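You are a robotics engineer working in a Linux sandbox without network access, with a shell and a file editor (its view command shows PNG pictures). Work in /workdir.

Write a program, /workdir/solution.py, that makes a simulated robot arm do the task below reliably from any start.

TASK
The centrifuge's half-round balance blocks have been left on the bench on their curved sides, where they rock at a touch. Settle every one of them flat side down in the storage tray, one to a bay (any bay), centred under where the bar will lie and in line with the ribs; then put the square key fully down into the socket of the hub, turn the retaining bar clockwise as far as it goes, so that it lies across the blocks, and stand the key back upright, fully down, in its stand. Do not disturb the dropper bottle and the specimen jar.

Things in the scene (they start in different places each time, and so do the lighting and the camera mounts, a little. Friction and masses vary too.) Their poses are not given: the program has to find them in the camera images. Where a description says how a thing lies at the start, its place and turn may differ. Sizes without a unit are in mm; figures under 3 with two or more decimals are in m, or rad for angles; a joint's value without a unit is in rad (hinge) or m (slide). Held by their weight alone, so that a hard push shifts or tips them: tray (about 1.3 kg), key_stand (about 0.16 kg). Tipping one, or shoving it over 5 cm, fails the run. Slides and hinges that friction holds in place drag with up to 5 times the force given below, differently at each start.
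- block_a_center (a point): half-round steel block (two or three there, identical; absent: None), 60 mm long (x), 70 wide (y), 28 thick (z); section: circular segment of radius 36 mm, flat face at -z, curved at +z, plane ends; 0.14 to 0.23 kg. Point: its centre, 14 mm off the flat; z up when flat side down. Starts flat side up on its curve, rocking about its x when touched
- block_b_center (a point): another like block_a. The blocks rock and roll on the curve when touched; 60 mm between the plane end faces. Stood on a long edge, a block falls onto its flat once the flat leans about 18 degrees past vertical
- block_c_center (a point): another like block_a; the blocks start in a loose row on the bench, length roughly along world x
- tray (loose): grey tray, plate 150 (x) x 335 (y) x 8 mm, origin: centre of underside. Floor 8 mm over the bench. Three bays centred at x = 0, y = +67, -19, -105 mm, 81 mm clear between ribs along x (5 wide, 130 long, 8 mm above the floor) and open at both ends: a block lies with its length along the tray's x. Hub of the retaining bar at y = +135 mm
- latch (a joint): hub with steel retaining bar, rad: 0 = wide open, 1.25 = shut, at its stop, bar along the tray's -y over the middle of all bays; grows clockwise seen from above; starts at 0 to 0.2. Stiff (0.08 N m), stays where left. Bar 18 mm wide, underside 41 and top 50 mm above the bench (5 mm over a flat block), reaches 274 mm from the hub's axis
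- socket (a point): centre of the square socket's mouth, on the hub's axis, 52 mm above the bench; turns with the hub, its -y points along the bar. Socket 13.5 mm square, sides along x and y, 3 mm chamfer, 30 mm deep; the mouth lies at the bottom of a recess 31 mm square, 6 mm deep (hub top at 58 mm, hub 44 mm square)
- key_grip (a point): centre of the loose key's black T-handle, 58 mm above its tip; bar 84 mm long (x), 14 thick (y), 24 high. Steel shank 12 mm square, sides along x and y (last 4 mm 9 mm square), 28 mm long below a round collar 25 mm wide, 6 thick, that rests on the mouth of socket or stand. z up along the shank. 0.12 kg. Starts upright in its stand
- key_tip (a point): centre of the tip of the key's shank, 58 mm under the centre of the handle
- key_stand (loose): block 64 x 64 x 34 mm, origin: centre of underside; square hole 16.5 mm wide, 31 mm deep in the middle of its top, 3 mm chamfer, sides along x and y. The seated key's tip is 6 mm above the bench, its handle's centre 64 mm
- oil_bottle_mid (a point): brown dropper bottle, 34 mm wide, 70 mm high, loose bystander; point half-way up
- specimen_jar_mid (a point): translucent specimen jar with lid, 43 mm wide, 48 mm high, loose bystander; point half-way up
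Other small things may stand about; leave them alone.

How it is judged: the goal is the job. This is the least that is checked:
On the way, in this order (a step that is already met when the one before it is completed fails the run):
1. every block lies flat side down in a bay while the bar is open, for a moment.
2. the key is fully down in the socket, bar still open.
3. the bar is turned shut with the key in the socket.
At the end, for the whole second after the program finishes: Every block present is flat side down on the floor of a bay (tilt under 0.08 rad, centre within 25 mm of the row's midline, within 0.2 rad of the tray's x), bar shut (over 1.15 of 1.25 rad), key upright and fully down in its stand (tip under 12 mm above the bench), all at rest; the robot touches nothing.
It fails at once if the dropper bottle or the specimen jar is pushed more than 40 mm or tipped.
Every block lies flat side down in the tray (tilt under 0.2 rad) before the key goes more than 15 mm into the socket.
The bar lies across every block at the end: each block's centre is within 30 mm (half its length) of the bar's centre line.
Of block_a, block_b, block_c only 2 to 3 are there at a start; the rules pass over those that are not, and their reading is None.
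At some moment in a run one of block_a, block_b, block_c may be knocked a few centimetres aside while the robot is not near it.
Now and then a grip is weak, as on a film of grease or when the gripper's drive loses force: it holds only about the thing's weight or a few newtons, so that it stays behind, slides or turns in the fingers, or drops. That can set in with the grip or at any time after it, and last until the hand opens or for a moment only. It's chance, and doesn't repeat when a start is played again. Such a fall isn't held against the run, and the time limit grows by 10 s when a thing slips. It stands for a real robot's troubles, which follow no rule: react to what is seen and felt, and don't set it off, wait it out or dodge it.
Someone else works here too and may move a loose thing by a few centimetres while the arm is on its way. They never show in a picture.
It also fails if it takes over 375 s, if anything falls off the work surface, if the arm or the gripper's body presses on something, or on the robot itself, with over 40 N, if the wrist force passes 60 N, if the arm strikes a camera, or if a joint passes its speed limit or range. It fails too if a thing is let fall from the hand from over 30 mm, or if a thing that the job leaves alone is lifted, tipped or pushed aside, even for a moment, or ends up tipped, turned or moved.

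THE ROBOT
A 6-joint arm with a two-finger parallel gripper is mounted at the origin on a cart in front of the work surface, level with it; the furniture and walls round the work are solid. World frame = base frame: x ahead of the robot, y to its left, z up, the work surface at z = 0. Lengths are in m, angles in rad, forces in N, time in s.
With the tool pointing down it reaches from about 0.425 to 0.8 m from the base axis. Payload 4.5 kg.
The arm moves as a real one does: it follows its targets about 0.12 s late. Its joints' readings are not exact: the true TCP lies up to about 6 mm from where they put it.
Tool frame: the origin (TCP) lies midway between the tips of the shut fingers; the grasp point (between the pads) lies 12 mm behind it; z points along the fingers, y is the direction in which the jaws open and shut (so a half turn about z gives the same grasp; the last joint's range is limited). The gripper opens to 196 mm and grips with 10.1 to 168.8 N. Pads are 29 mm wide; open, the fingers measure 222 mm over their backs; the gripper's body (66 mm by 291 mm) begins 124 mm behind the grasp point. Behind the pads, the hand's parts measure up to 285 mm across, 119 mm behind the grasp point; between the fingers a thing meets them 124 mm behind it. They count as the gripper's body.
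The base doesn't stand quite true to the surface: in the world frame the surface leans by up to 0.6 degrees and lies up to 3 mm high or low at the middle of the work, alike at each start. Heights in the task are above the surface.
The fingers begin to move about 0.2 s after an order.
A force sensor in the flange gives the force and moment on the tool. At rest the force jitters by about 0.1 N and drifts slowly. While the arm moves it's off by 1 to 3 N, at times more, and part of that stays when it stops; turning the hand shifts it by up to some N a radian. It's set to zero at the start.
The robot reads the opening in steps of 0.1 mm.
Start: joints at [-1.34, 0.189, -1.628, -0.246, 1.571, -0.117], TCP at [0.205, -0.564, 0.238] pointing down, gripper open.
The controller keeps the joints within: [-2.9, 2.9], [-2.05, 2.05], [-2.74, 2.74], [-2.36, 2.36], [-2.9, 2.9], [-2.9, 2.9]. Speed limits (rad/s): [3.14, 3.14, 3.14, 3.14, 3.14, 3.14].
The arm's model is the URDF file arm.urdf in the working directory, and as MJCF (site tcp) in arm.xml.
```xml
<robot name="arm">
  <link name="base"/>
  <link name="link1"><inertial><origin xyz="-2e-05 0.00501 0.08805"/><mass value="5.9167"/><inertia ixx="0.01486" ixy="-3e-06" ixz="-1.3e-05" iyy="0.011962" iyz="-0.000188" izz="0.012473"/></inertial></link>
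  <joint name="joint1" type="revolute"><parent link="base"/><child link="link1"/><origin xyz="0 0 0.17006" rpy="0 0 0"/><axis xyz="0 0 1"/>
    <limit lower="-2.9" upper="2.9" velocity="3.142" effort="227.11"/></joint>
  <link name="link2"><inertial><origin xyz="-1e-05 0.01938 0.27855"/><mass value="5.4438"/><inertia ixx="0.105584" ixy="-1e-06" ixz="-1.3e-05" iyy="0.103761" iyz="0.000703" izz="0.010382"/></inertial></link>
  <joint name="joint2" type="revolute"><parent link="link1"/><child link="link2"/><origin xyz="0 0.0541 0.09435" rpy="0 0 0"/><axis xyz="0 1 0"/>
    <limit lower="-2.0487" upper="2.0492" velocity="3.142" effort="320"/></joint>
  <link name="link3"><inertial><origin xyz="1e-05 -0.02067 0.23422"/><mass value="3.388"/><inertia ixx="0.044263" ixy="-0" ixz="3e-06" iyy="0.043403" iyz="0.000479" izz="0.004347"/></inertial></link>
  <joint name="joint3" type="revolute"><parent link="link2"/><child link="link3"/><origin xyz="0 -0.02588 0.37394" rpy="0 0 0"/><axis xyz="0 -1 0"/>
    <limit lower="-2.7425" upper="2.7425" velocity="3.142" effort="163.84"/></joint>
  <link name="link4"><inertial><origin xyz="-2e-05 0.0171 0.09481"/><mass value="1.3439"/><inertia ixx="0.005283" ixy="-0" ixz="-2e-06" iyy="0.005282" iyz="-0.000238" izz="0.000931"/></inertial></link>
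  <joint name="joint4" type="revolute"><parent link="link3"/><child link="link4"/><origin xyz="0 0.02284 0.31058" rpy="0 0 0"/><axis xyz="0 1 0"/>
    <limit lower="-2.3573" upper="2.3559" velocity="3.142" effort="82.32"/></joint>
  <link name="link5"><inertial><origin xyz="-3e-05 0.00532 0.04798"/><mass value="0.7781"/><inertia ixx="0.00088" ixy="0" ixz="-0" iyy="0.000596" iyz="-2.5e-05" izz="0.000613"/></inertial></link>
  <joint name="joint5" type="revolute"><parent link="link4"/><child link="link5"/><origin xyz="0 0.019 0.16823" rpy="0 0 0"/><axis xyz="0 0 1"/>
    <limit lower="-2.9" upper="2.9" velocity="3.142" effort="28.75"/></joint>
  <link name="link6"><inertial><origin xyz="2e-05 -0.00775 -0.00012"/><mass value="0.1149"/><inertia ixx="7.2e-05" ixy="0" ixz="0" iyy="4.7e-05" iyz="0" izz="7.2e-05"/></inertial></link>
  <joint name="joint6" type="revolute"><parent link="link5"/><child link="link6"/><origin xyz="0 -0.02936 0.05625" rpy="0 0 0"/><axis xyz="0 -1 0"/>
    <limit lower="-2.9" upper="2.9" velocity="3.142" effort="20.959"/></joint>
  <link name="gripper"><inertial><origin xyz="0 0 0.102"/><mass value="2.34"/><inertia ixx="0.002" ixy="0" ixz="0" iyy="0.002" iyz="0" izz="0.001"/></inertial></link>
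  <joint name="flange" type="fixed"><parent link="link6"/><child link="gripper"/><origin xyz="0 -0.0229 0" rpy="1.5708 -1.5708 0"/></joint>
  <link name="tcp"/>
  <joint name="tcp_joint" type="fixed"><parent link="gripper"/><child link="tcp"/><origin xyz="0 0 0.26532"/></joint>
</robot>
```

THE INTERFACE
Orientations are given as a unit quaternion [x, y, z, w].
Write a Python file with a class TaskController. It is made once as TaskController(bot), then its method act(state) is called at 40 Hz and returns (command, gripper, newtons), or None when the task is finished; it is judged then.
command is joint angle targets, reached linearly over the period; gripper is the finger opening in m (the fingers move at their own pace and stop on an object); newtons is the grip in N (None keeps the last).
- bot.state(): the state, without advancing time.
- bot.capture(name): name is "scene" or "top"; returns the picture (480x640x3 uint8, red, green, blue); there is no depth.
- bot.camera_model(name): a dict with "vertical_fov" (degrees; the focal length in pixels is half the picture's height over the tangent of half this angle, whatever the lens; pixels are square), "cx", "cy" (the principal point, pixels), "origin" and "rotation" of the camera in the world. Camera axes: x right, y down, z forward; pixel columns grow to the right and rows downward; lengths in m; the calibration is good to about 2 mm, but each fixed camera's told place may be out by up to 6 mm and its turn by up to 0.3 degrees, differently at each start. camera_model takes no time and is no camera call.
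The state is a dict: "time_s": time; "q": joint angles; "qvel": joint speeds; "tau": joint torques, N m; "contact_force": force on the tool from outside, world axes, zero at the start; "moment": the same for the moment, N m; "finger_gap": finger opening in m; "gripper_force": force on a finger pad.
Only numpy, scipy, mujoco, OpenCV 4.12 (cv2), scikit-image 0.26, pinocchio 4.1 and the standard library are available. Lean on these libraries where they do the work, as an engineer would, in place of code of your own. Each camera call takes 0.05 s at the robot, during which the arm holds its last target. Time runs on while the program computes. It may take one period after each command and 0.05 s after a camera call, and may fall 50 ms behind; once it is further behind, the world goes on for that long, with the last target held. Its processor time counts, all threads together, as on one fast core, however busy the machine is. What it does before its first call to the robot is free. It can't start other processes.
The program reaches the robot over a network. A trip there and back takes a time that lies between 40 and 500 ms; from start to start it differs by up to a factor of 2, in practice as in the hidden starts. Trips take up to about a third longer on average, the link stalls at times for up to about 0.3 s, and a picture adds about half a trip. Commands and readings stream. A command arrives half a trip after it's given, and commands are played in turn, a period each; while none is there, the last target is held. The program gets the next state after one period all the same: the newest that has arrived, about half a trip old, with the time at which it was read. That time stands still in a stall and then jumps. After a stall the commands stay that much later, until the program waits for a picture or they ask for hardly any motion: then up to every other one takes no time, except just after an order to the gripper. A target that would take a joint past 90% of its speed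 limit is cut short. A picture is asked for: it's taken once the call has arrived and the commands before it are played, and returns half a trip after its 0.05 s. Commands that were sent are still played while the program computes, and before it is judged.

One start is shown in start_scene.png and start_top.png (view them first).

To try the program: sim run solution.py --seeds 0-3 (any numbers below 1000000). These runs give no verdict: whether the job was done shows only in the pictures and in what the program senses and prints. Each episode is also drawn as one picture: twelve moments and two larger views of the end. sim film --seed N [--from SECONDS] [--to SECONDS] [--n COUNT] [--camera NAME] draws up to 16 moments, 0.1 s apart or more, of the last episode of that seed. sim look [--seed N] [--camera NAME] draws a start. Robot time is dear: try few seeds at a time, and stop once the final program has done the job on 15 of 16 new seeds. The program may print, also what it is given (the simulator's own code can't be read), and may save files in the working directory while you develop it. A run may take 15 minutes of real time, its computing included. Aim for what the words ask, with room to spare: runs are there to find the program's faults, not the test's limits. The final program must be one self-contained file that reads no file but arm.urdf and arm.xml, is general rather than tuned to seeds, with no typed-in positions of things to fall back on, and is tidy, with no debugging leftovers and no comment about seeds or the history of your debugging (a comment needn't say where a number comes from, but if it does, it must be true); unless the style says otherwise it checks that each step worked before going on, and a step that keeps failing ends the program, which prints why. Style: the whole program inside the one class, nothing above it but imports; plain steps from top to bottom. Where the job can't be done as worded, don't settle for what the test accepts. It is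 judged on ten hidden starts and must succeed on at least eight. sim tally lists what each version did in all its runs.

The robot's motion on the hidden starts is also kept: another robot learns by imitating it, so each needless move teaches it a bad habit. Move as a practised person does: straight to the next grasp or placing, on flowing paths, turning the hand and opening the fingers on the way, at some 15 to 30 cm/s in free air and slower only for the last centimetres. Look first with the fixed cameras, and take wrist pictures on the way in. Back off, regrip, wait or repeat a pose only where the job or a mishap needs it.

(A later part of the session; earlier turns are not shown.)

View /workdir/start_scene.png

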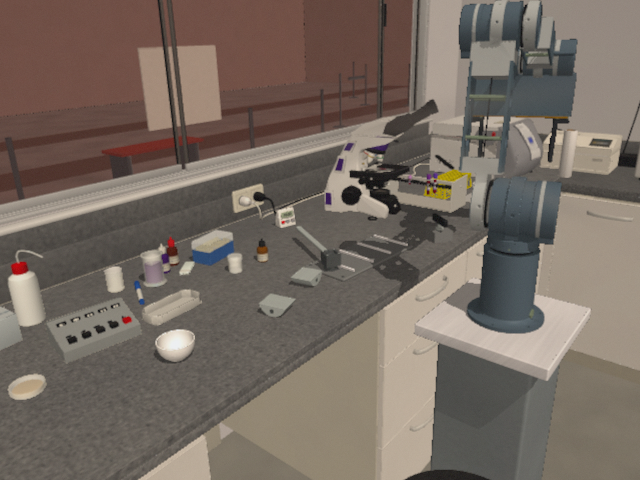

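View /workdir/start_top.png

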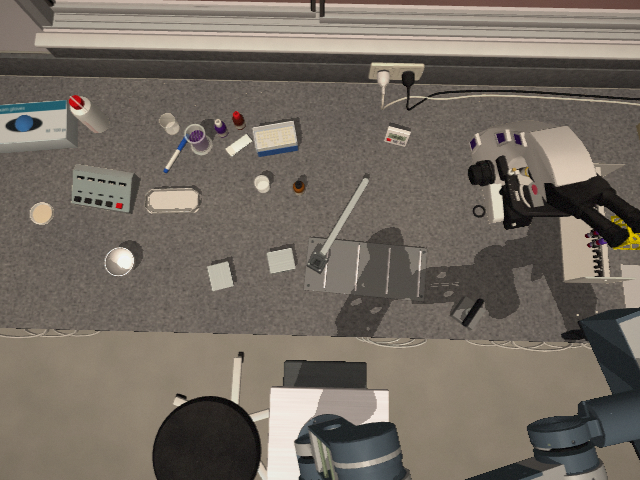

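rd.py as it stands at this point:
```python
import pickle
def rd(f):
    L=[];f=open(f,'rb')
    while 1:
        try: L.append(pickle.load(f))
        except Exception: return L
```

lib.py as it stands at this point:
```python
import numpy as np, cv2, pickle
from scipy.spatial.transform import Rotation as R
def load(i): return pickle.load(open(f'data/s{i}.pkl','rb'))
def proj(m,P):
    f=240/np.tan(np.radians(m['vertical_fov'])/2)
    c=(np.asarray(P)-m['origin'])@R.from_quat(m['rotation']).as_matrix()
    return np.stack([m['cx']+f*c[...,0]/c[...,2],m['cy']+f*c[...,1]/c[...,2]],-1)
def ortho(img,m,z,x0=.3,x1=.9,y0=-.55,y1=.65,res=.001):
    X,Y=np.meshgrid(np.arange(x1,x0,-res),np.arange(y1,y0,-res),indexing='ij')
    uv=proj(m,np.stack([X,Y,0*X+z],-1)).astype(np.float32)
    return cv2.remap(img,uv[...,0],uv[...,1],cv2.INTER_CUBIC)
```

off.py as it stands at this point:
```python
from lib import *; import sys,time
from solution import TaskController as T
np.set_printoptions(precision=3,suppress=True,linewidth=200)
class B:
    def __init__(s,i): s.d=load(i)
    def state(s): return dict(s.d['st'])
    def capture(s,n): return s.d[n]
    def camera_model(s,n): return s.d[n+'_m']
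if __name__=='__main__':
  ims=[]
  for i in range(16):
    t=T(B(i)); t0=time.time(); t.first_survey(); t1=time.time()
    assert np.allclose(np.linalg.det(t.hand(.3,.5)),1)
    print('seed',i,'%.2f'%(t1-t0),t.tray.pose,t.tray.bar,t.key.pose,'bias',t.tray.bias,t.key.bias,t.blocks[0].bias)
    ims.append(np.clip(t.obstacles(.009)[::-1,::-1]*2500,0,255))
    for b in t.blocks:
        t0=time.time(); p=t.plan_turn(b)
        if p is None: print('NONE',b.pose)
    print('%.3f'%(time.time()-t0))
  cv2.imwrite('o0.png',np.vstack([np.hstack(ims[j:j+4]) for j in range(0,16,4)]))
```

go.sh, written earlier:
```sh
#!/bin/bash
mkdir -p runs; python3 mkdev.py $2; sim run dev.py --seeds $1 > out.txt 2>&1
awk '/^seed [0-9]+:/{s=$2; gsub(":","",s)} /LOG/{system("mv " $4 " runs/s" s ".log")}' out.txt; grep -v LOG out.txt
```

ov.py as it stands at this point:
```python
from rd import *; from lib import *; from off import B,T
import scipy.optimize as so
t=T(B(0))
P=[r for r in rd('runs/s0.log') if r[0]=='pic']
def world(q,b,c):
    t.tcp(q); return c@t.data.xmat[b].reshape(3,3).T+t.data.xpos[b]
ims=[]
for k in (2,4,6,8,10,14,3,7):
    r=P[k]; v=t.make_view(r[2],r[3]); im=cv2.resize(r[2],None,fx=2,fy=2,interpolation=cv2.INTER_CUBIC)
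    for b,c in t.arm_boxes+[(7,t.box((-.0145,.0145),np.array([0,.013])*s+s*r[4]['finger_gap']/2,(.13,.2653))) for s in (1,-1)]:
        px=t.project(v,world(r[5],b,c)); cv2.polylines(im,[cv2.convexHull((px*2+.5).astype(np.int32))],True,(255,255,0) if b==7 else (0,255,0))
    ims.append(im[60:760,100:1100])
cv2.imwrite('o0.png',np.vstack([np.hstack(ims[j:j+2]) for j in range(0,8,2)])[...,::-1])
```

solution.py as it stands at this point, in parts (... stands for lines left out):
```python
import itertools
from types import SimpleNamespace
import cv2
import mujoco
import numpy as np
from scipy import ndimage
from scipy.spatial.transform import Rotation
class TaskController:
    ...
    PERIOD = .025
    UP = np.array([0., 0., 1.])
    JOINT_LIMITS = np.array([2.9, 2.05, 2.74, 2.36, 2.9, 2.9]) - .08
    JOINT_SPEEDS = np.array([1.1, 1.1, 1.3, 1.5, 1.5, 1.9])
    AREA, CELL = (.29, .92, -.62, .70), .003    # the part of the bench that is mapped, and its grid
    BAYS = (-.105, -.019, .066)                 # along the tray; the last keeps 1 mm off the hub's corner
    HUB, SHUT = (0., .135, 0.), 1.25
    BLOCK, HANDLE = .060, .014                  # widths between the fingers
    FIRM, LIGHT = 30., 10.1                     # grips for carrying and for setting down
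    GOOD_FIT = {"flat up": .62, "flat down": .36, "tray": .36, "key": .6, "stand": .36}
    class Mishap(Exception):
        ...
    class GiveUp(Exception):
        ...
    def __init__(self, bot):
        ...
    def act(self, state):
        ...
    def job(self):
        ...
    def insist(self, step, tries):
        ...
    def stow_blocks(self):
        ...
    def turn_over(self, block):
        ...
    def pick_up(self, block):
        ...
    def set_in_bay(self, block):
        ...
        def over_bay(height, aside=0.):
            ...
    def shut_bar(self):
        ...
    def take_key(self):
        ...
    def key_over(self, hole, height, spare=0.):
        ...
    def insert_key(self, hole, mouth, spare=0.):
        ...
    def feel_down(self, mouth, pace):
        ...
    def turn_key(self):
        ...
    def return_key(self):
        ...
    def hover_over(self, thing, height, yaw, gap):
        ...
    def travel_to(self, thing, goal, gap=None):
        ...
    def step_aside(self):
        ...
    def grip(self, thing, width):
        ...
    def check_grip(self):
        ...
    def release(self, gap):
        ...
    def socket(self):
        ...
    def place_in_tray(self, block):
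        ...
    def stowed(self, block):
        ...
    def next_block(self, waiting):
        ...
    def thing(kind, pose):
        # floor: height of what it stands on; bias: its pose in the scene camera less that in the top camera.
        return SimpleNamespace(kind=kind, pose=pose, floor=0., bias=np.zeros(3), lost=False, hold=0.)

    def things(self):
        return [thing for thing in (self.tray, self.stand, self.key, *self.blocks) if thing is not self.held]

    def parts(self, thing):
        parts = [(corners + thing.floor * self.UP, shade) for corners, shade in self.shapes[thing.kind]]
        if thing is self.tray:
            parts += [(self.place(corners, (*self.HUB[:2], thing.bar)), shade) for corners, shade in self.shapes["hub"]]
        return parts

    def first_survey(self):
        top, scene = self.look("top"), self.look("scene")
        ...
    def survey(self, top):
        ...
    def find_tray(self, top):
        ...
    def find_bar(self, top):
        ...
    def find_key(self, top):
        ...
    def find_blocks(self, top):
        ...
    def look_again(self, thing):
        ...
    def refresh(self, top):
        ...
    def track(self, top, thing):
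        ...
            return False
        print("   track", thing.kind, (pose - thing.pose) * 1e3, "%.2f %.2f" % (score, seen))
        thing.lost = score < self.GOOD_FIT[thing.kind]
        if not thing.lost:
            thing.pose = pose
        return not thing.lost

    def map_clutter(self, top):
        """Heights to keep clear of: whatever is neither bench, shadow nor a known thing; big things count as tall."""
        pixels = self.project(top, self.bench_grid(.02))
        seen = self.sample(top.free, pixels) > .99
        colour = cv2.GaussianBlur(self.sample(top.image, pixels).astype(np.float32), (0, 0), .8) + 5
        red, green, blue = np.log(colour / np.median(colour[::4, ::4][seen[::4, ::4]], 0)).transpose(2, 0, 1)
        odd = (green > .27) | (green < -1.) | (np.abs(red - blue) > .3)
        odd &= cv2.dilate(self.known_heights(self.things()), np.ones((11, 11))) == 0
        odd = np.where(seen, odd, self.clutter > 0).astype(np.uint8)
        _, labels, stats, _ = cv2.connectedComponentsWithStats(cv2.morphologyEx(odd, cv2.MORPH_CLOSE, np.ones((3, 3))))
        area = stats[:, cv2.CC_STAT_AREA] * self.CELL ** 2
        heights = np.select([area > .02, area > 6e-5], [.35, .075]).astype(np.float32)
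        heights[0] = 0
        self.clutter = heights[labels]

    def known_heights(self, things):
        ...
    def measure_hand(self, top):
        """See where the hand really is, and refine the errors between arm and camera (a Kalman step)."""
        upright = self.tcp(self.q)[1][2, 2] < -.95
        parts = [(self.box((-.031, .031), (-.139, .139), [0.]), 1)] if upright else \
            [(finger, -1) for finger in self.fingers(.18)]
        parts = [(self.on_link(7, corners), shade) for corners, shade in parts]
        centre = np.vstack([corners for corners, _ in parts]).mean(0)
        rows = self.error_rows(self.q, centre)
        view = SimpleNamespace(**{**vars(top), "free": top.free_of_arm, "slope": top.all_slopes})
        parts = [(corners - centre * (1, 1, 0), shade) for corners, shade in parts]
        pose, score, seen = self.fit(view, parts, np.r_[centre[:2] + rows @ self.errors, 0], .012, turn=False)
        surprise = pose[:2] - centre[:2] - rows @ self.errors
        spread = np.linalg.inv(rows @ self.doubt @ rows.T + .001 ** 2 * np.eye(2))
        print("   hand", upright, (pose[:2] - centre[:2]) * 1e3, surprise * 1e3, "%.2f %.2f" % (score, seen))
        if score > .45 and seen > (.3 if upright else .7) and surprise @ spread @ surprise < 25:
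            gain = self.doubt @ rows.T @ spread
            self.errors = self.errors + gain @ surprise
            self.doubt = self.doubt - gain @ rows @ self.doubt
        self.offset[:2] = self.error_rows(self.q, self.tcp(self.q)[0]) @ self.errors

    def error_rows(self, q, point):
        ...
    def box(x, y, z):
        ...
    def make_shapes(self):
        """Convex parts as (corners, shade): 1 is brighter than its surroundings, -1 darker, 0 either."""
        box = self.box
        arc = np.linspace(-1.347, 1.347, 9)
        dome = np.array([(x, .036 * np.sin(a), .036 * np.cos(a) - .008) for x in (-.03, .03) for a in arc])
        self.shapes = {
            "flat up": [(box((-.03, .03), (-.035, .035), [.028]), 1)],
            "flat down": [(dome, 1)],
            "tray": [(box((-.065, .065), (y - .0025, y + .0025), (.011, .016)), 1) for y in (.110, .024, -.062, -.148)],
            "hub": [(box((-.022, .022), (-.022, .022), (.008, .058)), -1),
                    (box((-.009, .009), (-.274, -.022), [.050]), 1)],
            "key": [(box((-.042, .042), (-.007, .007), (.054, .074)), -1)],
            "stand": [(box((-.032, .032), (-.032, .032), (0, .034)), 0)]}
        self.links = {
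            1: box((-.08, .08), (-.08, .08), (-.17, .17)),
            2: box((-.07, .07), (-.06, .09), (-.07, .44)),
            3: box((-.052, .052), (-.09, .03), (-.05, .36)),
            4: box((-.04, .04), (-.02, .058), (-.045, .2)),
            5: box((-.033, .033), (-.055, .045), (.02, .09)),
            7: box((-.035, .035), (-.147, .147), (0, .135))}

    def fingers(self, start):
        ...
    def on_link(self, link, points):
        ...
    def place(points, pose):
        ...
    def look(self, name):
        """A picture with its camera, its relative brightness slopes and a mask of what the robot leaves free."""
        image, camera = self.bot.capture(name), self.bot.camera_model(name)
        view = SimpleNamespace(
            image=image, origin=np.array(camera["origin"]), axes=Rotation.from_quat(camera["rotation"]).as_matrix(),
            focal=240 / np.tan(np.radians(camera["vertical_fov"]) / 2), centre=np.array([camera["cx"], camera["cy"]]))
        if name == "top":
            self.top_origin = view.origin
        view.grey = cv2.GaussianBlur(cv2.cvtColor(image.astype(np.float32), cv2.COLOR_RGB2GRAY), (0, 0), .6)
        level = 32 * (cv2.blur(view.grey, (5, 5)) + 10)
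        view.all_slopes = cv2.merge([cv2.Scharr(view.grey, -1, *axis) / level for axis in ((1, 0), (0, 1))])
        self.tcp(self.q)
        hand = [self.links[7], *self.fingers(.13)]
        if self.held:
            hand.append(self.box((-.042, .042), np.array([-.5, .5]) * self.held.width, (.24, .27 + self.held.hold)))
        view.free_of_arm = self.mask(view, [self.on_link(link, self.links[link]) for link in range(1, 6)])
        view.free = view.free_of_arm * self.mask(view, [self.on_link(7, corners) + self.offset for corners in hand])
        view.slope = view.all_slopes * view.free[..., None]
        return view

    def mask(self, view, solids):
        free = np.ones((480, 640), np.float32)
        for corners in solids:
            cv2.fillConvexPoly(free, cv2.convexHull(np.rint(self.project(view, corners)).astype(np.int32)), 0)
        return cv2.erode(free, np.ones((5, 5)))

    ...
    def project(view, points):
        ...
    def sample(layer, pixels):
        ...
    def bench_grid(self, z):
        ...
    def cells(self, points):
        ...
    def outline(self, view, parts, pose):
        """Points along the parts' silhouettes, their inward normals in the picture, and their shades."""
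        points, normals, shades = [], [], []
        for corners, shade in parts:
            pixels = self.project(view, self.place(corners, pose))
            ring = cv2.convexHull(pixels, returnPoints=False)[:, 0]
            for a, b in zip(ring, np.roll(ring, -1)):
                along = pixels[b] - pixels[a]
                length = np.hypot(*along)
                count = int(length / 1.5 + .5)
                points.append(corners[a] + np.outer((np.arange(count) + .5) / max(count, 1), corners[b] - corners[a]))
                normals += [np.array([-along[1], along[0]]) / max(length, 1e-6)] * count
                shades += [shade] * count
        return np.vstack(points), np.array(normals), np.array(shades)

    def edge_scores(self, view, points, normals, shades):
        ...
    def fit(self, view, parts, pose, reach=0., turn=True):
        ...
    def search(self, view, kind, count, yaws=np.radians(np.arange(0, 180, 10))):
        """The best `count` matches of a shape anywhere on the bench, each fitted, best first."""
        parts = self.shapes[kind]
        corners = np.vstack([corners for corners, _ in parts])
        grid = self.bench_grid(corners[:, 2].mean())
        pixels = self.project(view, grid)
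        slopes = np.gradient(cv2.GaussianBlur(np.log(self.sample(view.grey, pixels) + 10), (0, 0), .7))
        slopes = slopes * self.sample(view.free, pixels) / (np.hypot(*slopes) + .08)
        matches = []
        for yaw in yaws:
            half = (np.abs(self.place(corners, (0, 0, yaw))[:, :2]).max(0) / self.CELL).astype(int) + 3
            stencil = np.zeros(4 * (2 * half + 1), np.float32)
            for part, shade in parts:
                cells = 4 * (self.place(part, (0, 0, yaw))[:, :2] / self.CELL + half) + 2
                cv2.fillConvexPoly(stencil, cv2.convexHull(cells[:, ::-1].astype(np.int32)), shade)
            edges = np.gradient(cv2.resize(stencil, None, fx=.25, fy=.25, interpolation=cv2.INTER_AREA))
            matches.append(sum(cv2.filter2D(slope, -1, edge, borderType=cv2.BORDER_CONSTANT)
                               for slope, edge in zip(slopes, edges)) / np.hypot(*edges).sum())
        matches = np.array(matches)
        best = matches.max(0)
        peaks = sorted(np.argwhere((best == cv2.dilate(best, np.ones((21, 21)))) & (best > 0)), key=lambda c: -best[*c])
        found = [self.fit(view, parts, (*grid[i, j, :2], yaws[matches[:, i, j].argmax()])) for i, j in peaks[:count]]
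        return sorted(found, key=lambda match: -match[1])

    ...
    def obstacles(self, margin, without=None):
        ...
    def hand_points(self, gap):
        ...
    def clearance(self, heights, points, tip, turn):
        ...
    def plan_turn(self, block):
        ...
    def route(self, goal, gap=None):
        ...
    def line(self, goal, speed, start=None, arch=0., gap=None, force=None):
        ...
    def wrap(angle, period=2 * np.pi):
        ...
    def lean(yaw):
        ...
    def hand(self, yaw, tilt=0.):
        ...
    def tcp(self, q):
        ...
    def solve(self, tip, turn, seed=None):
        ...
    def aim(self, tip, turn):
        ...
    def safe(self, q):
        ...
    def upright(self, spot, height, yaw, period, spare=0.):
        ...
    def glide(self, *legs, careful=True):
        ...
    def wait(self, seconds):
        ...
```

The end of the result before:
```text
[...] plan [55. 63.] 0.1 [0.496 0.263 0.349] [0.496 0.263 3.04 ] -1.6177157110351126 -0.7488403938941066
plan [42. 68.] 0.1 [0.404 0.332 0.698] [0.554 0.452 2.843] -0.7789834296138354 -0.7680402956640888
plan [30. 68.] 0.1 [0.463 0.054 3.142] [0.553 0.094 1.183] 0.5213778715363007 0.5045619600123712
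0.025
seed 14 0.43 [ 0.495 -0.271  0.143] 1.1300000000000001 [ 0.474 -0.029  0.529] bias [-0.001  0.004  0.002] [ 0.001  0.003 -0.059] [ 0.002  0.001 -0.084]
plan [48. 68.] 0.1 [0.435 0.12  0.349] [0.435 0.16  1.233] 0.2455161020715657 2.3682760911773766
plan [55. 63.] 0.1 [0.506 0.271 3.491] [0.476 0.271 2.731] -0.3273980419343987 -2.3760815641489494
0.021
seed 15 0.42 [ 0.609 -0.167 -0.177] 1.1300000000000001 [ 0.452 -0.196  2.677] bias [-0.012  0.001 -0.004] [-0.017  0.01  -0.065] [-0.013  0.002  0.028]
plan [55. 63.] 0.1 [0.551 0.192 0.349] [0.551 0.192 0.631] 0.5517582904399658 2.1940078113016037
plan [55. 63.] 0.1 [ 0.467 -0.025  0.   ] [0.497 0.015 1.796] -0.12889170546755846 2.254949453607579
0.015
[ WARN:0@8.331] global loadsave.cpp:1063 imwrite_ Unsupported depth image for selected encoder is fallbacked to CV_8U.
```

```bash
cd /workdir; ./go.sh 0,1 | grep -v "track"
```

```text
seed 0: ran (39.72 s, 0.78 s of it while the program computed)
  peaks (forces smoothed over 0.04 s; joint_speed as a share of its limit): {'wrist_N': 11.98, 'joint_speed': 0.6}
  printed:
    0.0 p2 plan [55. 63.] 0.1 [0.5228 0.2313 0.3491] [0.5228 0.3113 0.0391] -1.681084001429743 -0.8337689841968228
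    0.0 p2 plan [55. 63.] 0.1 [0.5228 0.2313 0.3491] [0.5228 0.3113 0.0391] -1.681084001429743 -0.8337689841968228
    0.0 p2 route 0.000 0.02 0.000
    5.1 p3    hand False [4.5 3. ] [4.5 3. ] 0.72 1.00
    5.1 p3 plan [55. 63.] 0.1 [0.5223 0.2313 0.3491] [0.5223 0.3113 0.0391] -1.691532415906361 -0.8318043888924123
    6.7 p3 route 0.027 0.02 0.000
    10.2 p4    hand False [1.2833 0.7091] [-3.  -2.5] 0.61 1.00
    12.3 p4 route 0.012 0.02 0.000
    14.6 p5    hand True [5.8985 4.8347] [2.75 3.5 ] 0.77 0.35
    16.5 p5 plan [48. 68.] 0.1 [0.4065 0.3728 0.6981] [0.4065 0.3728 1.9701] 0.10149808683545301 2.4187627301342323
    16.5 p5 plan [48. 68.] 0.1 [0.4065 0.3728 0.6981] [0.4065 0.3728 1.9701] 0.10149808683545301 2.4187627301342323
    16.5 p5 route 0.031 0.04 0.000
    19.7 p6    hand False [3.1612 2.6911] [0.75 0.75] 0.61 0.27
    19.7 p7 scene flat up [0.0002 0.0002 0.0056] 0.6873715463239372 1.0
    19.7 p7 plan [48. 68.] 0.1 [0.4065 0.3728 0.6981] [0.4065 0.3728 1.9701] 0.10149808683545301 2.4187627301342323
    21.7 p7 route 0.027 0.12 0.000
    25.3 p8    hand False [-0.1802 -9.8303] [-2.75 -9.5 ] 0.56 1.00
    27.9 p8 route 0.012 0.02 0.000
    30.6 p9    hand True [4.9839 6.3036] [0.   2.25] 0.77 0.35
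    32.8 p9 route 0.031 0.02 0.000
    33.8 p10    hand True [6.3888 5.4699] [0.75 0.25] 0.77 0.35
    33.8 p11 scene flat down [-0.0523  0.0275 -0.077 ] 0.4485616937691411 1.0
    33.8 p11 stow_blocks: the flat down is no longer where it was
    33.8 p11 route 0.000 0.24 0.000
    37.8 p12 Stopped: todo
seed 1: ran (38.68 s, 0.85 s of it while the program computed)
  peaks (forces smoothed over 0.04 s; joint_speed as a share of its limit): {'wrist_N': 17.81, 'joint_speed': 0.52}
  printed:
    0.0 p2 plan [30. 68.] 0.1 [0.538  0.162  0.3491] [0.538  0.242  1.5652] 0.3665060007527159 -0.8678908408445394
    0.0 p2 plan [30. 68.] 0.1 [0.538  0.162  0.3491] [0.538  0.242  1.5652] 0.3665060007527159 -0.8678908408445394
    0.0 p2 route 0.000 0.02 0.000
    5.0 p3    hand False [-2.5  10.75] [-2.5  10.75] 0.51 1.00
    5.0 p4 scene flat up [ 0.001   0.0023 -0.0393] 0.6201005419044653 0.8461538461538461
    5.0 p4 plan [30. 68.] 0.1 [0.538  0.162  0.3491] [0.538  0.242  1.5652] 0.3442855591523423 -0.8962734840880299
    7.0 p4 route 0.024 0.04 0.000
    10.3 p5    hand False [-5.4524 13.018 ] [-3.   2.5] 0.64 1.00
    12.4 p5 route 0.012 0.12 0.000
    14.8 p6    hand True [-1.9965 11.6095] [1.75 1.  ] 0.73 0.48
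    16.7 p6 plan [36. 68.] 0.1 [0.5525 0.3363 0.6981] [0.5225 0.4563 2.6068] -0.49493630157262936 -1.163407230222956
    16.7 p6 plan [36. 68.] 0.1 [0.5525 0.3363 0.6981] [0.5225 0.4563 2.6068] -0.49493630157262936 -1.163407230222956
    16.7 p6 route 0.031 0.06 0.000
    20.1 p7    hand False [-3.1094 12.5962] [1.25 0.75] 0.39 1.00
    20.1 p8 scene flat up [0.0002 0.001  0.    ] 0.6660977449041598 0.7368421052631579
    20.1 p8 plan [36. 68.] 0.1 [0.5525 0.3363 0.6981] [0.5225 0.4563 2.6068] -0.49493630157262936 -1.163407230222956
    22.1 p8 route 0.025 0.10 0.000
    25.4 p9    hand False [-6.1338 13.0968] [-1.75  1.  ] 0.69 1.00
    27.6 p9 route 0.012 0.08 0.000
    30.1 p10    hand True [-2.5118 12.2322] [0. 1.] 0.71 0.46
    32.1 p10 route 0.031 0.02 0.000
    33.1 p11    hand True [-2.5382 11.9447] [-0.25 -0.  ] 0.73 0.49
    33.1 p12 scene flat down [-0.0473 -0.0083 -0.2262] 0.37721505058181115 0.9302325581395349
    33.1 p12 stow_blocks: the flat down is no longer where it was
    33.1 p12 route 0.000 0.04 0.000
    36.7 p13 Stopped: todo
seed 0 drawn, picture: /workdir/pics/film_43_0.png
seed 1 drawn, picture: /workdir/pics/film_43_1.png
2 run
```

```bash
cd /workdir; grep -E "track|seed" out.txt | grep -vE "key|flat up"; cat > pv.py <<'E'
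import sys
from rd import *; from lib import *
# pv.py seed:pic:x:y ... crops round a world point
ims=[]
for a in sys.argv[1:]:
    s,k,x,y=a.split(':'); P=[r for r in rd(f'runs/s{s}.log') if r[0]=='pic']; r=P[int(k)-1]
    u,v=proj(r[3],[float(x),float(y),.03]); im=cv2.resize(cv2.getRectSubPix(r[2],(130,100),(int(u),int(v))),None,fx=4,fy=4,interpolation=cv2.INTER_CUBIC)
    cv2.putText(im,a,(4,14),0,.5,(255,255,0)); ims.append(im)
while len(ims)%3: ims.append(ims[0]*0)
cv2.imwrite('o0.png',np.vstack([np.hstack(ims[j:j+3]) for j in range(0,len(ims),3)])[...,::-1])
E
python3 pv.py 0:4:.52:.25 0:8:.41:.38 0:12:.65:-.1 0:11:.65:-.1 1:5:.54:.16 1:9:.55:.34 1:13:.65:-.1 1:12:.65:-.1 1:3:.54:.24
```

View /workdir/o0.png

```text
seed 0: ran (39.72 s, 0.78 s of it while the program computed)
    5.1 p3    track tray [0. 0. 0.] 0.64 0.94
    10.2 p4    track flat down [ 6.25   -2.25   11.1575] 0.57 0.92
    14.6 p5    track tray [0.     0.25   1.0199] 0.63 0.80
    19.7 p6    track tray [ 0.     -0.25   -1.0199] 0.64 1.00
    19.7 p6    track flat down [  4.     -13.75   -11.0363] 0.48 1.00
    25.3 p8    track flat down [ 7.5     2.25   38.6269] 0.55 0.97
    30.6 p9    track tray [ 0.      0.     -2.0398] 0.63 0.77
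    33.8 p10    track tray [0.     0.     2.0398] 0.63 0.85
    33.8 p10    track flat down [  5.25   -12.75     5.5788] 0.47 1.00
seed 1: ran (38.68 s, 0.85 s of it while the program computed)
    5.0 p3    track tray [0. 0. 0.] 0.61 1.00
    10.3 p5    track flat down [ 0.   16.25  0.  ] 0.49 0.84
    14.8 p6    track tray [-0.25  0.25  0.  ] 0.59 0.77
    20.1 p7    track tray [ 0.25 -0.25  0.  ] 0.61 1.00
    20.1 p7    track flat down [ 4.5    10.     33.1088] 0.40 1.00
    25.4 p9    track flat down [ 0.5     7.75   50.2089] 0.43 0.78
    30.1 p10    track tray [-0.25  0.25  0.  ] 0.60 0.69
    33.1 p11    track tray [0.25   0.     1.9288] 0.59 0.78
    33.1 p11    track flat down [ 2.5    10.25   38.6269] 0.41 1.00
seed 0 drawn, picture: /workdir/pics/film_43_0.png
seed 1 drawn, picture: /workdir/pics/film_43_1.png
```

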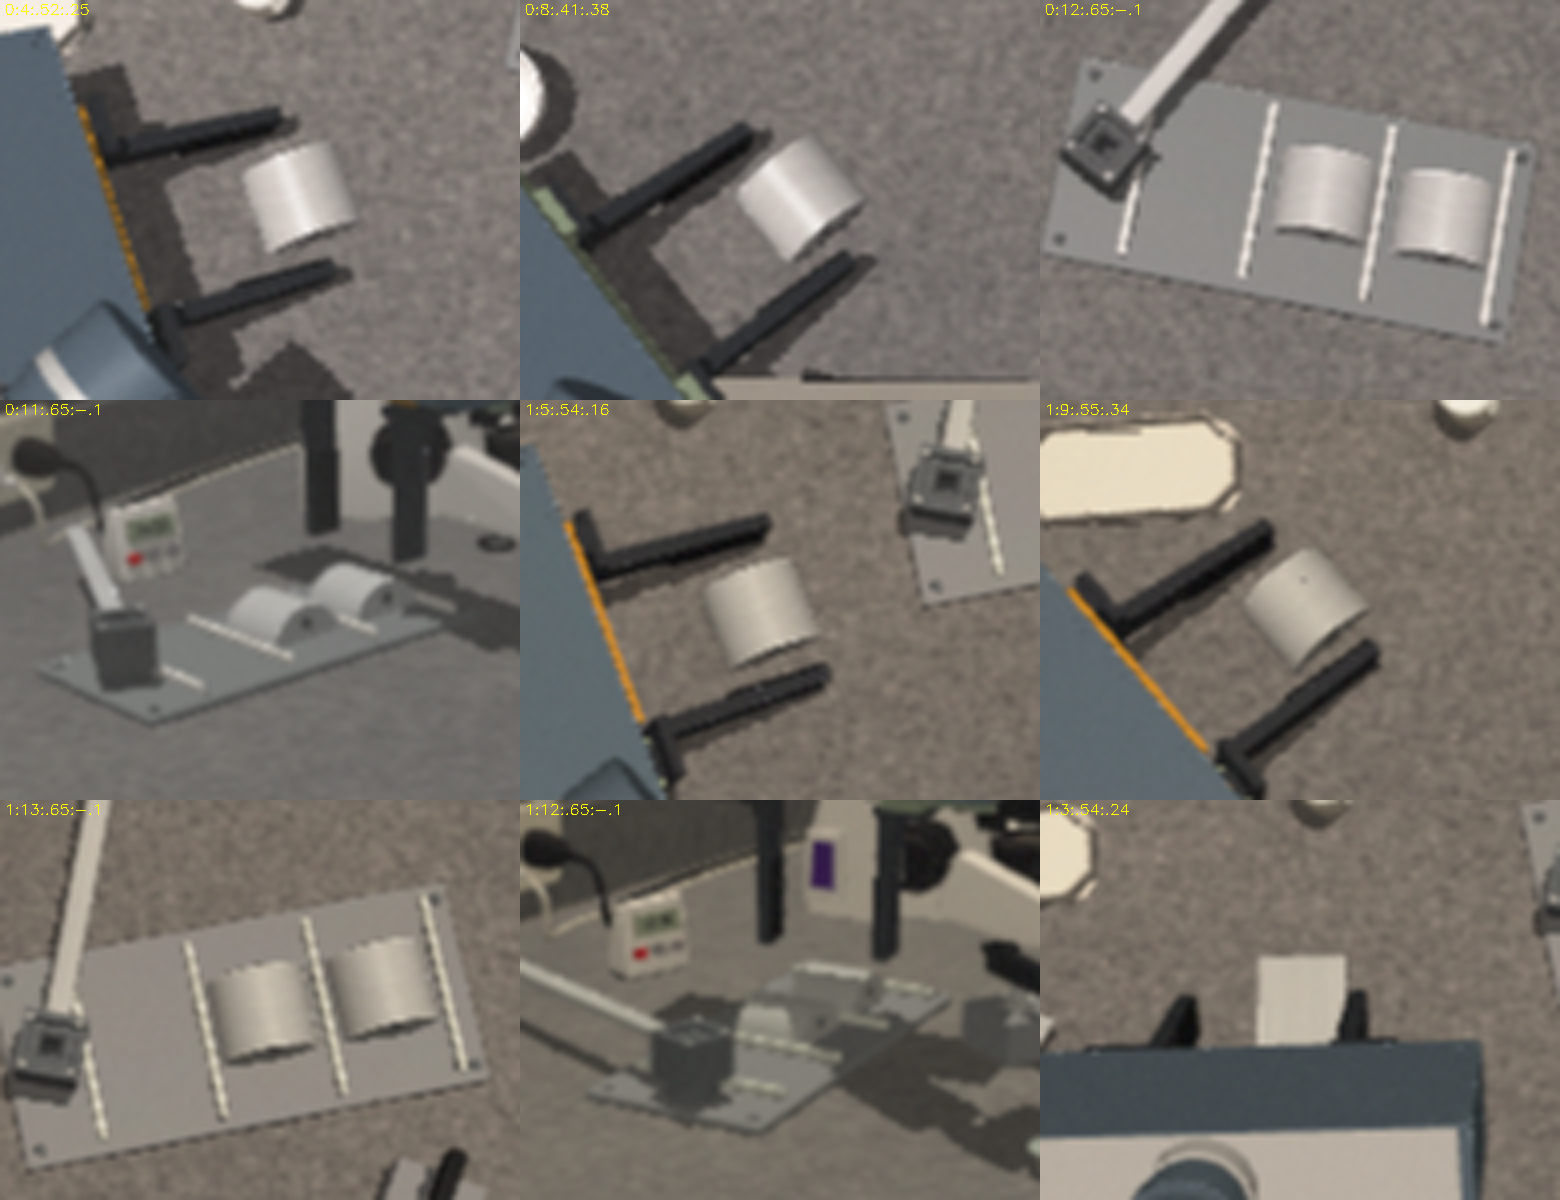

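```bash
cd /workdir; python3 - <<'E'
s=open('solution.py').read()
s=s.replace('''        dome = np.array([(x, .036 * np.sin(a), .036 * np.cos(a) - .008) for x in (-.03, .03) for a in arc])
''','''        dome = np.array([(x, .036 * np.sin(a * x / .03), .036 * np.cos(a) - .008) for x in (.03, -.03) for a in arc])[::-1]
        crown = [0, 0, 1, 1, 1, 1, 0, 0]
''').replace('''"flat down": [(dome, 1)],''','''"flat down": [(dome, np.array([*crown, 0] * 2))],
            "in a bay": [(dome, np.array([*crown, np.nan] * 2))],''')
s=s.replace('''            ring = cv2.convexHull(pixels, returnPoints=False)[:, 0]
            for a, b in zip(ring, np.roll(ring, -1)):
                along = pixels[b] - pixels[a]
                length = np.hypot(*along)
                count = int(length / 1.5 + .5)''','''            ring = np.arange(len(corners)) if np.ndim(shade) else cv2.convexHull(pixels, returnPoints=False)[:, 0]
            for a, b, side in zip(ring, np.roll(ring, -1), np.broadcast_to(shade, len(ring))):
                along = pixels[b] - pixels[a]
                length = np.hypot(*along)
                count = 0 if np.isnan(side) else int(length / 1.5 + .5)''').replace("shades += [shade] * count","shades += [side] * count")
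s=s.replace("cv2.convexHull(cells[:, ::-1].astype(np.int32)), shade)","cv2.convexHull(cells[:, ::-1].astype(np.int32)), float(np.max(shade)))")
s=s.replace("for corners, shade in self.shapes[thing.kind]]\n","for corners, shade in self.shapes[shape]]\n").replace("    def parts(self, thing):\n",'''    def parts(self, thing):
        shape = "in a bay" if thing.kind == "flat down" and thing.floor else thing.kind
''')
s=s.replace("self.fingers(.18)","self.fingers(.11)").replace('''        view = SimpleNamespace(**{**vars(top), "free": top.free_of_arm, "slope": top.all_slopes})
''','''        free = top.free_of_arm if upright else top.free_of_arm * self.mask(top, [self.on_link(7, self.links[7]) + self.offset])
        view = SimpleNamespace(**{**vars(top), "free": free, "slope": top.all_slopes * free[..., None]})
''').replace("seen > (.3 if upright else .7)","seen > (.3 if upright else .55)")
s=s.replace("< .0055)","< .010)")
open('solution.py','w').write(s)
E
cat > rp.py <<'E'
from rd import *; from lib import *; from solution import TaskController as T
import solution
np.set_printoptions(precision=2,suppress=True,linewidth=200)
class RB:
    def __init__(s,seed): s.P=[r for r in rd(f'runs/s{seed}.log') if r[0]=='pic']; s.k=0
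    def state(s): return s.P[0][4]
    def capture(s,n): s.k+=1; s.cur=s.P[s.k-1]; return s.cur[2]
    def camera_model(s,n): return s.cur[3]
def start(seed):
    b=RB(seed); t=T(b); t.first_survey(); return t,b
def view(t,b,k):
    r=b.P[k-1]; b.k=k-1; t.q=r[5]; t.state=r[4]; return t.look(r[1])
def draw(t,v,items,c,txt='',size=(110,84),f=5):
    u=np.rint(t.project(v,np.array([[c[0],c[1],.02]]))[0]); im=cv2.resize(cv2.getRectSubPix(v.image,size,(float(u[0])-.5,float(u[1])-.5)),None,fx=f,fy=f,interpolation=cv2.INTER_CUBIC)
    for parts,pose in items:
        for p in t.project(v,t.place(t.outline(v,parts,pose)[0],pose)):
            x,y=((p-u+np.array(size)/2+.5)*f-.5).astype(int); im[max(y,0):y+2,max(x,0):x+2]=(255,0,0)
    cv2.putText(im,txt,(4,14),0,.5,(255,255,0)); return im
def sheet(ims,n=3):
    while len(ims)%n: ims.append(ims[0]*0)
    cv2.imwrite('o0.png',np.vstack([np.hstack(ims[j:j+n]) for j in range(0,len(ims),n)])[...,::-1])
E
cat > t1.py <<'E'
from rp import *
ims=[]
for s,L,last in ((0,[(4,(.523,.231,.349)),(8,(.4065,.373,.698))],12),(1,[(5,(.538,.162,.349)),(9,(.5525,.336,.698))],13)):
    t,b=start(s)
    for k,p in L:
        v=view(t,b,k); t.measure_hand(v); f=t.fit(v,t.shapes['flat down'],p,.04); print(s,k,(f[0]-p)*1e3,f[1:],t.fit(v,t.shapes['flat up'],f[0],.01)[1]); ims.append(draw(t,v,[(t.shapes['flat down'],f[0])],p))
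    v=view(t,b,last); it=[]
    for y in t.BAYS[:2]:
        B=t.thing('flat down',np.r_[t.place([(0,y,0)],t.tray.pose)[0,:2],t.tray.pose[2]]); B.floor=.008
        f=t.fit(v,t.parts(B),B.pose,.04); B.pose=f[0]; print('  bay',y,np.array(t.place_in_tray(B))*1e3,f[1],t.fit(v,t.shapes['flat up'],f[0],.01)[1]); it.append((t.parts(B),f[0]))
    ims.append(draw(t,v,it,B.pose))
    print([(f[0],round(f[1],2)) for f in t.search(v,'flat down',8)])
sheet(ims)
E
python3 t1.py
```

View /workdir/o0.png

```text
   hand False [ 6.75 -5.25] [ 6.75 -5.25] 0.67 0.71
0 4 [ 3.5  -3.25 22.32] (np.float64(0.5922157875440267), np.float64(0.967741935483871)) 0.5588321826205692
   hand False [4.73 3.8 ] [-2.    8.75] 0.70 0.67
0 8 [ 6.75  1.   38.63] (np.float64(0.5852099283285404), np.float64(0.984375)) 0.557944852034115
  bay -0.105 [   2.82 -112.85  -16.55] 0.6467511331573784 0.5769814419664859
  bay -0.019 [  3.46 -24.94  16.87] 0.649117404023703 0.5755650646624737
[(array([ 0.64, -0.21,  2.93]), np.float64(0.61)), (array([ 0.66, -0.13,  2.93]), np.float64(0.6)), (array([0.66, 0.49, 0.11]), np.float64(0.55)), (array([0.66, 0.43, 0.01]), np.float64(0.54)), (array([0.49, 0.59, 2.28]), np.float64(0.52)), (array([ 0.7 , -0.45,  1.66]), np.float64(0.5)), (array([0.87, 0.14, 1.76]), np.float64(0.46)), (array([0.86, 0.2 , 1.75]), np.float64(0.43))]
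   hand False [-3.75 11.5 ] [-3.75 11.5 ] 0.74 0.63
1 5 [ -1.75  13.   -39.05] (np.float64(0.5403285856754384), np.float64(1.0)) 0.4809631787215085
   hand False [-5.49 13.  ] [-1.5  1.5] 0.76 0.67
1 9 [-4.25  9.   22.32] (np.float64(0.5507845842112105), np.float64(0.96875)) 0.4449947794703932
  bay -0.105 [   1.96 -112.47  -38.63] 0.5876790291016256 0.5310043273303803
  bay -0.019 [  0.75 -14.82  55.18] 0.5854513214892606 0.5039750687802831
[(array([ 0.72, -0.52,  1.7 ]), np.float64(0.58)), (array([0.65, 0.51, 0.04]), np.float64(0.55)), (array([ 0.65, -0.12,  0.15]), np.float64(0.55)), (array([0.65, 0.43, 0.02]), np.float64(0.54)), (array([0.47, 0.6 , 0.09]), np.float64(0.53)), (array([0.84, 0.21, 0.22]), np.float64(0.52)), (array([0.83, 0.29, 0.49]), np.float64(0.5)), (array([0.86, 0.15, 1.76]), np.float64(0.46))]
```

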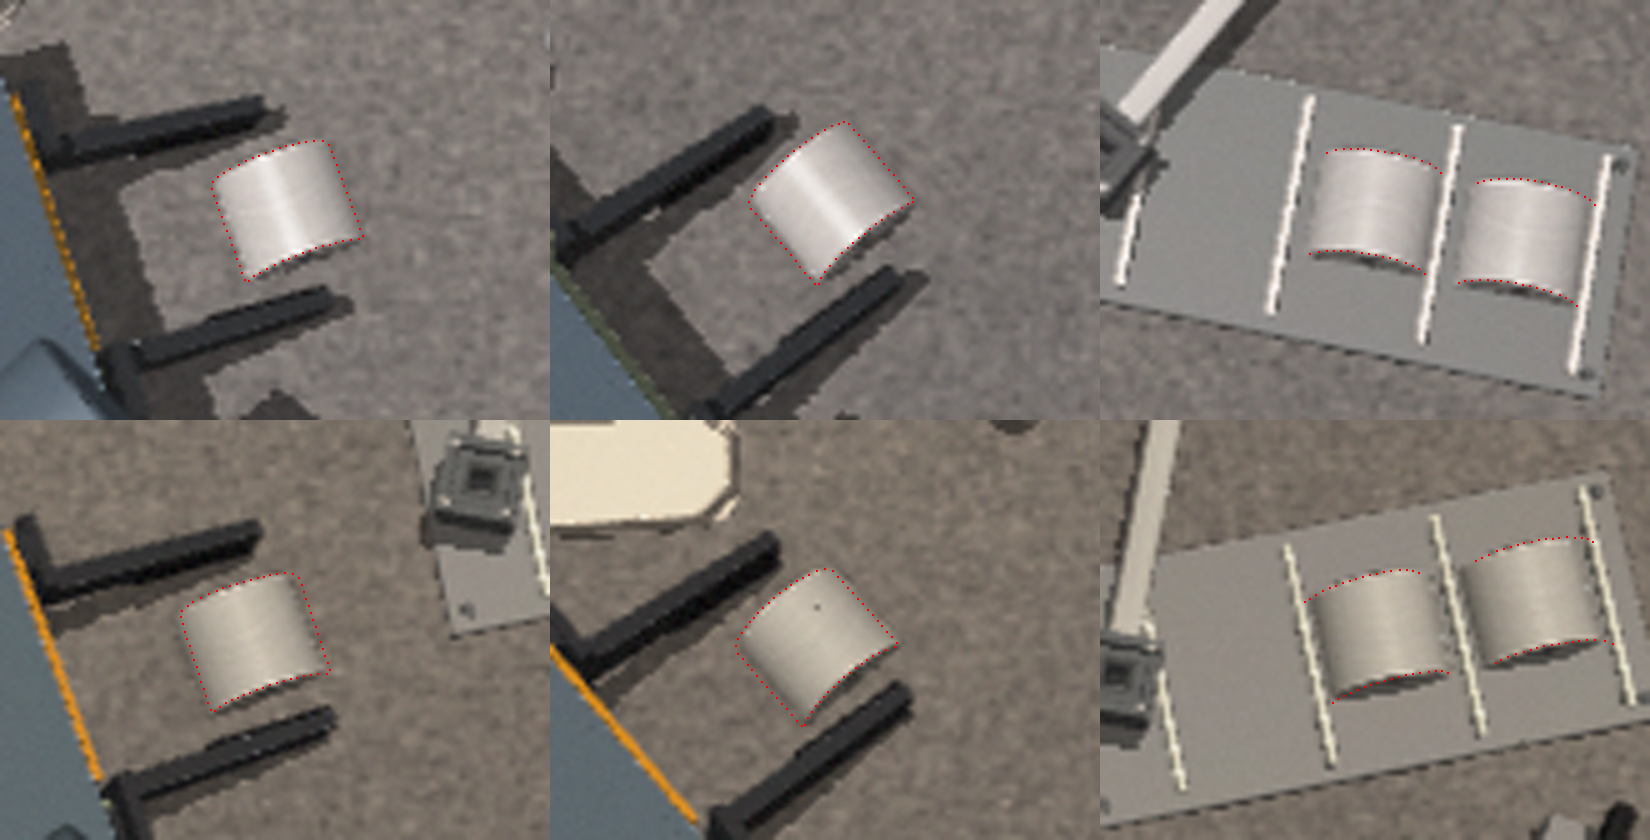

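```bash
cd /workdir; python3 - <<'E'
s=open('solution.py').read()
s=s.replace('''            "in a bay": [(dome, np.array([*crown, np.nan] * 2))],
''','').replace("count = 0 if np.isnan(side) else int(","count = int(").replace('''        shape = "in a bay" if thing.kind == "flat down" and thing.floor else thing.kind
''','').replace("self.shapes[shape]","self.shapes[thing.kind]")
s=s.replace('''        free = top.free_of_arm if upright else top.free_of_arm * self.mask(top, [self.on_link(7, self.links[7]) + self.offset])
        view = SimpleNamespace(**{**vars(top), "free": free, "slope": top.all_slopes * free[..., None]})
''','''        body = [] if upright else [self.on_link(7, self.links[7]) + self.offset]
        view = self.masked(top, top.free_of_arm * self.mask(top, body))
''').replace('''        spread = np.linalg.inv(rows @ self.doubt @ rows.T + .001 ** 2 * np.eye(2))
''','''        along = .006 * self.tcp(self.q)[1][:2, 2]    # shadows blur where the fingers end
        spread = np.linalg.inv(rows @ self.doubt @ rows.T + .0012 ** 2 * np.eye(2) + np.outer(along, along))
''')
s=s.replace('''        view.free = view.free_of_arm * self.mask(view, [self.on_link(7, corners) + self.offset for corners in hand])
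        view.slope = view.all_slopes * view.free[..., None]
        return view
''','''        return self.masked(view, view.free_of_arm * self.mask(view, [self.on_link(7, c) + self.offset for c in hand]))

    @staticmethod
    def masked(view, free):
        return SimpleNamespace(**{**vars(view), "free": free, "slope": view.all_slopes * free[..., None]})
''').replace('''    def mask(self, view, solids):''','''    def mask(self, view, solids, margin=2):''').replace("cv2.erode(free, np.ones((5, 5)))","cv2.erode(free, np.ones((2 * margin + 1,) * 2))")
s=s.replace('''    def map_clutter(''','''    def without_ribs(self, top):
        """The picture with the ribs' edges taken out, which would pass for a block's."""
        ribs = self.mask(top, [self.place(corners, self.tray.pose) for corners, _ in self.shapes["tray"]], 1)
        return SimpleNamespace(**{**vars(top), "slope": top.slope * ribs[..., None]})

    def shading(self, top, pose):
        """How fast the brightness changes across a block: hardly on its flat, steadily on its curve."""
        points = self.box(np.linspace(-.022, .022, 7), np.linspace(-.028, .028, 9), [.026]).reshape(7, 9, 3)
        grey = self.sample(top.grey, self.project(top, self.place(points.reshape(-1, 3), pose).reshape(7, 9, 3)))
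        return np.median(np.abs(np.median(np.diff(np.log(grey + 1)), axis=0)))

    def map_clutter(''',1)
open('solution.py','w').write(s)
s=open('t1.py').read()
s=s.replace("f=t.fit(v,t.parts(B)","f=t.fit(t.without_ribs(v),t.parts(B)").replace("f[0],.01)[1])","f[0],.01)[1],t.shading(v,f[0]))").replace("    print([(","    #")
s+='''
from off import B
for i in range(16):
    t=T(B(i)); t.first_survey(); v=t.look('top'); print([(round(float(t.shading(v,b.pose)),3),round(float(t.fit(v,t.shapes['flat down'],b.pose)[1]),2)) for b in t.blocks])
'''
open('t1.py','w').write(s)
E
python3 t1.py
```

View /workdir/o0.png

```text
   hand False [ 6.75 -5.25] [ 6.75 -5.25] 0.67 0.71
0 4 [ 3.5  -3.25 22.32] (np.float64(0.5922157875440267), np.float64(0.967741935483871)) 0.5588321826205692 0.08033395
   hand False [4.44 4.05] [-1.  6.] 0.69 0.69
0 8 [ 6.75  1.   38.63] (np.float64(0.5902638797542371), np.float64(1.0)) 0.5555212776454548 0.087072134
  bay -0.105 [   2.75 -104.71   38.63] 0.4573570623119602 0.5767496331672075 0.057275534
  bay -0.019 [  3.34 -17.83  61.37] 0.4547100563782227 0.5066299621889723 0.05882144
   hand False [-3.75 11.5 ] [-3.75 11.5 ] 0.74 0.63
1 5 [ -1.75  13.   -39.05] (np.float64(0.5403285856754384), np.float64(1.0)) 0.4809631787215085 0.07076979
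   hand False [-5.47 12.99] [-3.5   6.75] 0.76 0.65
1 9 [-4.25  9.   22.32] (np.float64(0.5328544615022414), np.float64(0.90625)) 0.431890835999989 0.064551115
  bay -0.105 [   0.98 -105.18   11.04] 0.5003676204744314 0.5309972214741822 0.07027173
  bay -0.019 [  1.07 -41.29 -93.81] 0.4229023871584665 0.51884510664152 0.062403917
[(0.002, 0.76), (0.002, 0.75)]
[(0.002, 0.54), (0.001, 0.71)]
[(0.003, 0.77), (0.005, 0.75)]
[(0.005, 0.77), (0.003, 0.73)]
[(0.002, 0.72), (0.001, 0.74), (0.001, 0.72)]
[(0.001, 0.73), (0.001, 0.75)]
[(0.004, 0.75), (0.0, 0.75)]
[(0.002, 0.75), (0.001, 0.73)]
[(0.0, 0.77), (0.001, 0.74)]
[(0.002, 0.78), (0.001, 0.76), (0.001, 0.73)]
[(0.004, 0.69), (0.003, 0.69), (0.002, 0.65)]
[(0.004, 0.76), (0.004, 0.72)]
[(0.001, 0.74), (0.0, 0.77), (0.001, 0.74)]
[(0.002, 0.76), (0.002, 0.75), (0.003, 0.75)]
[(0.001, 0.75), (0.002, 0.72)]
[(0.0, 0.72), (0.0, 0.75)]
```

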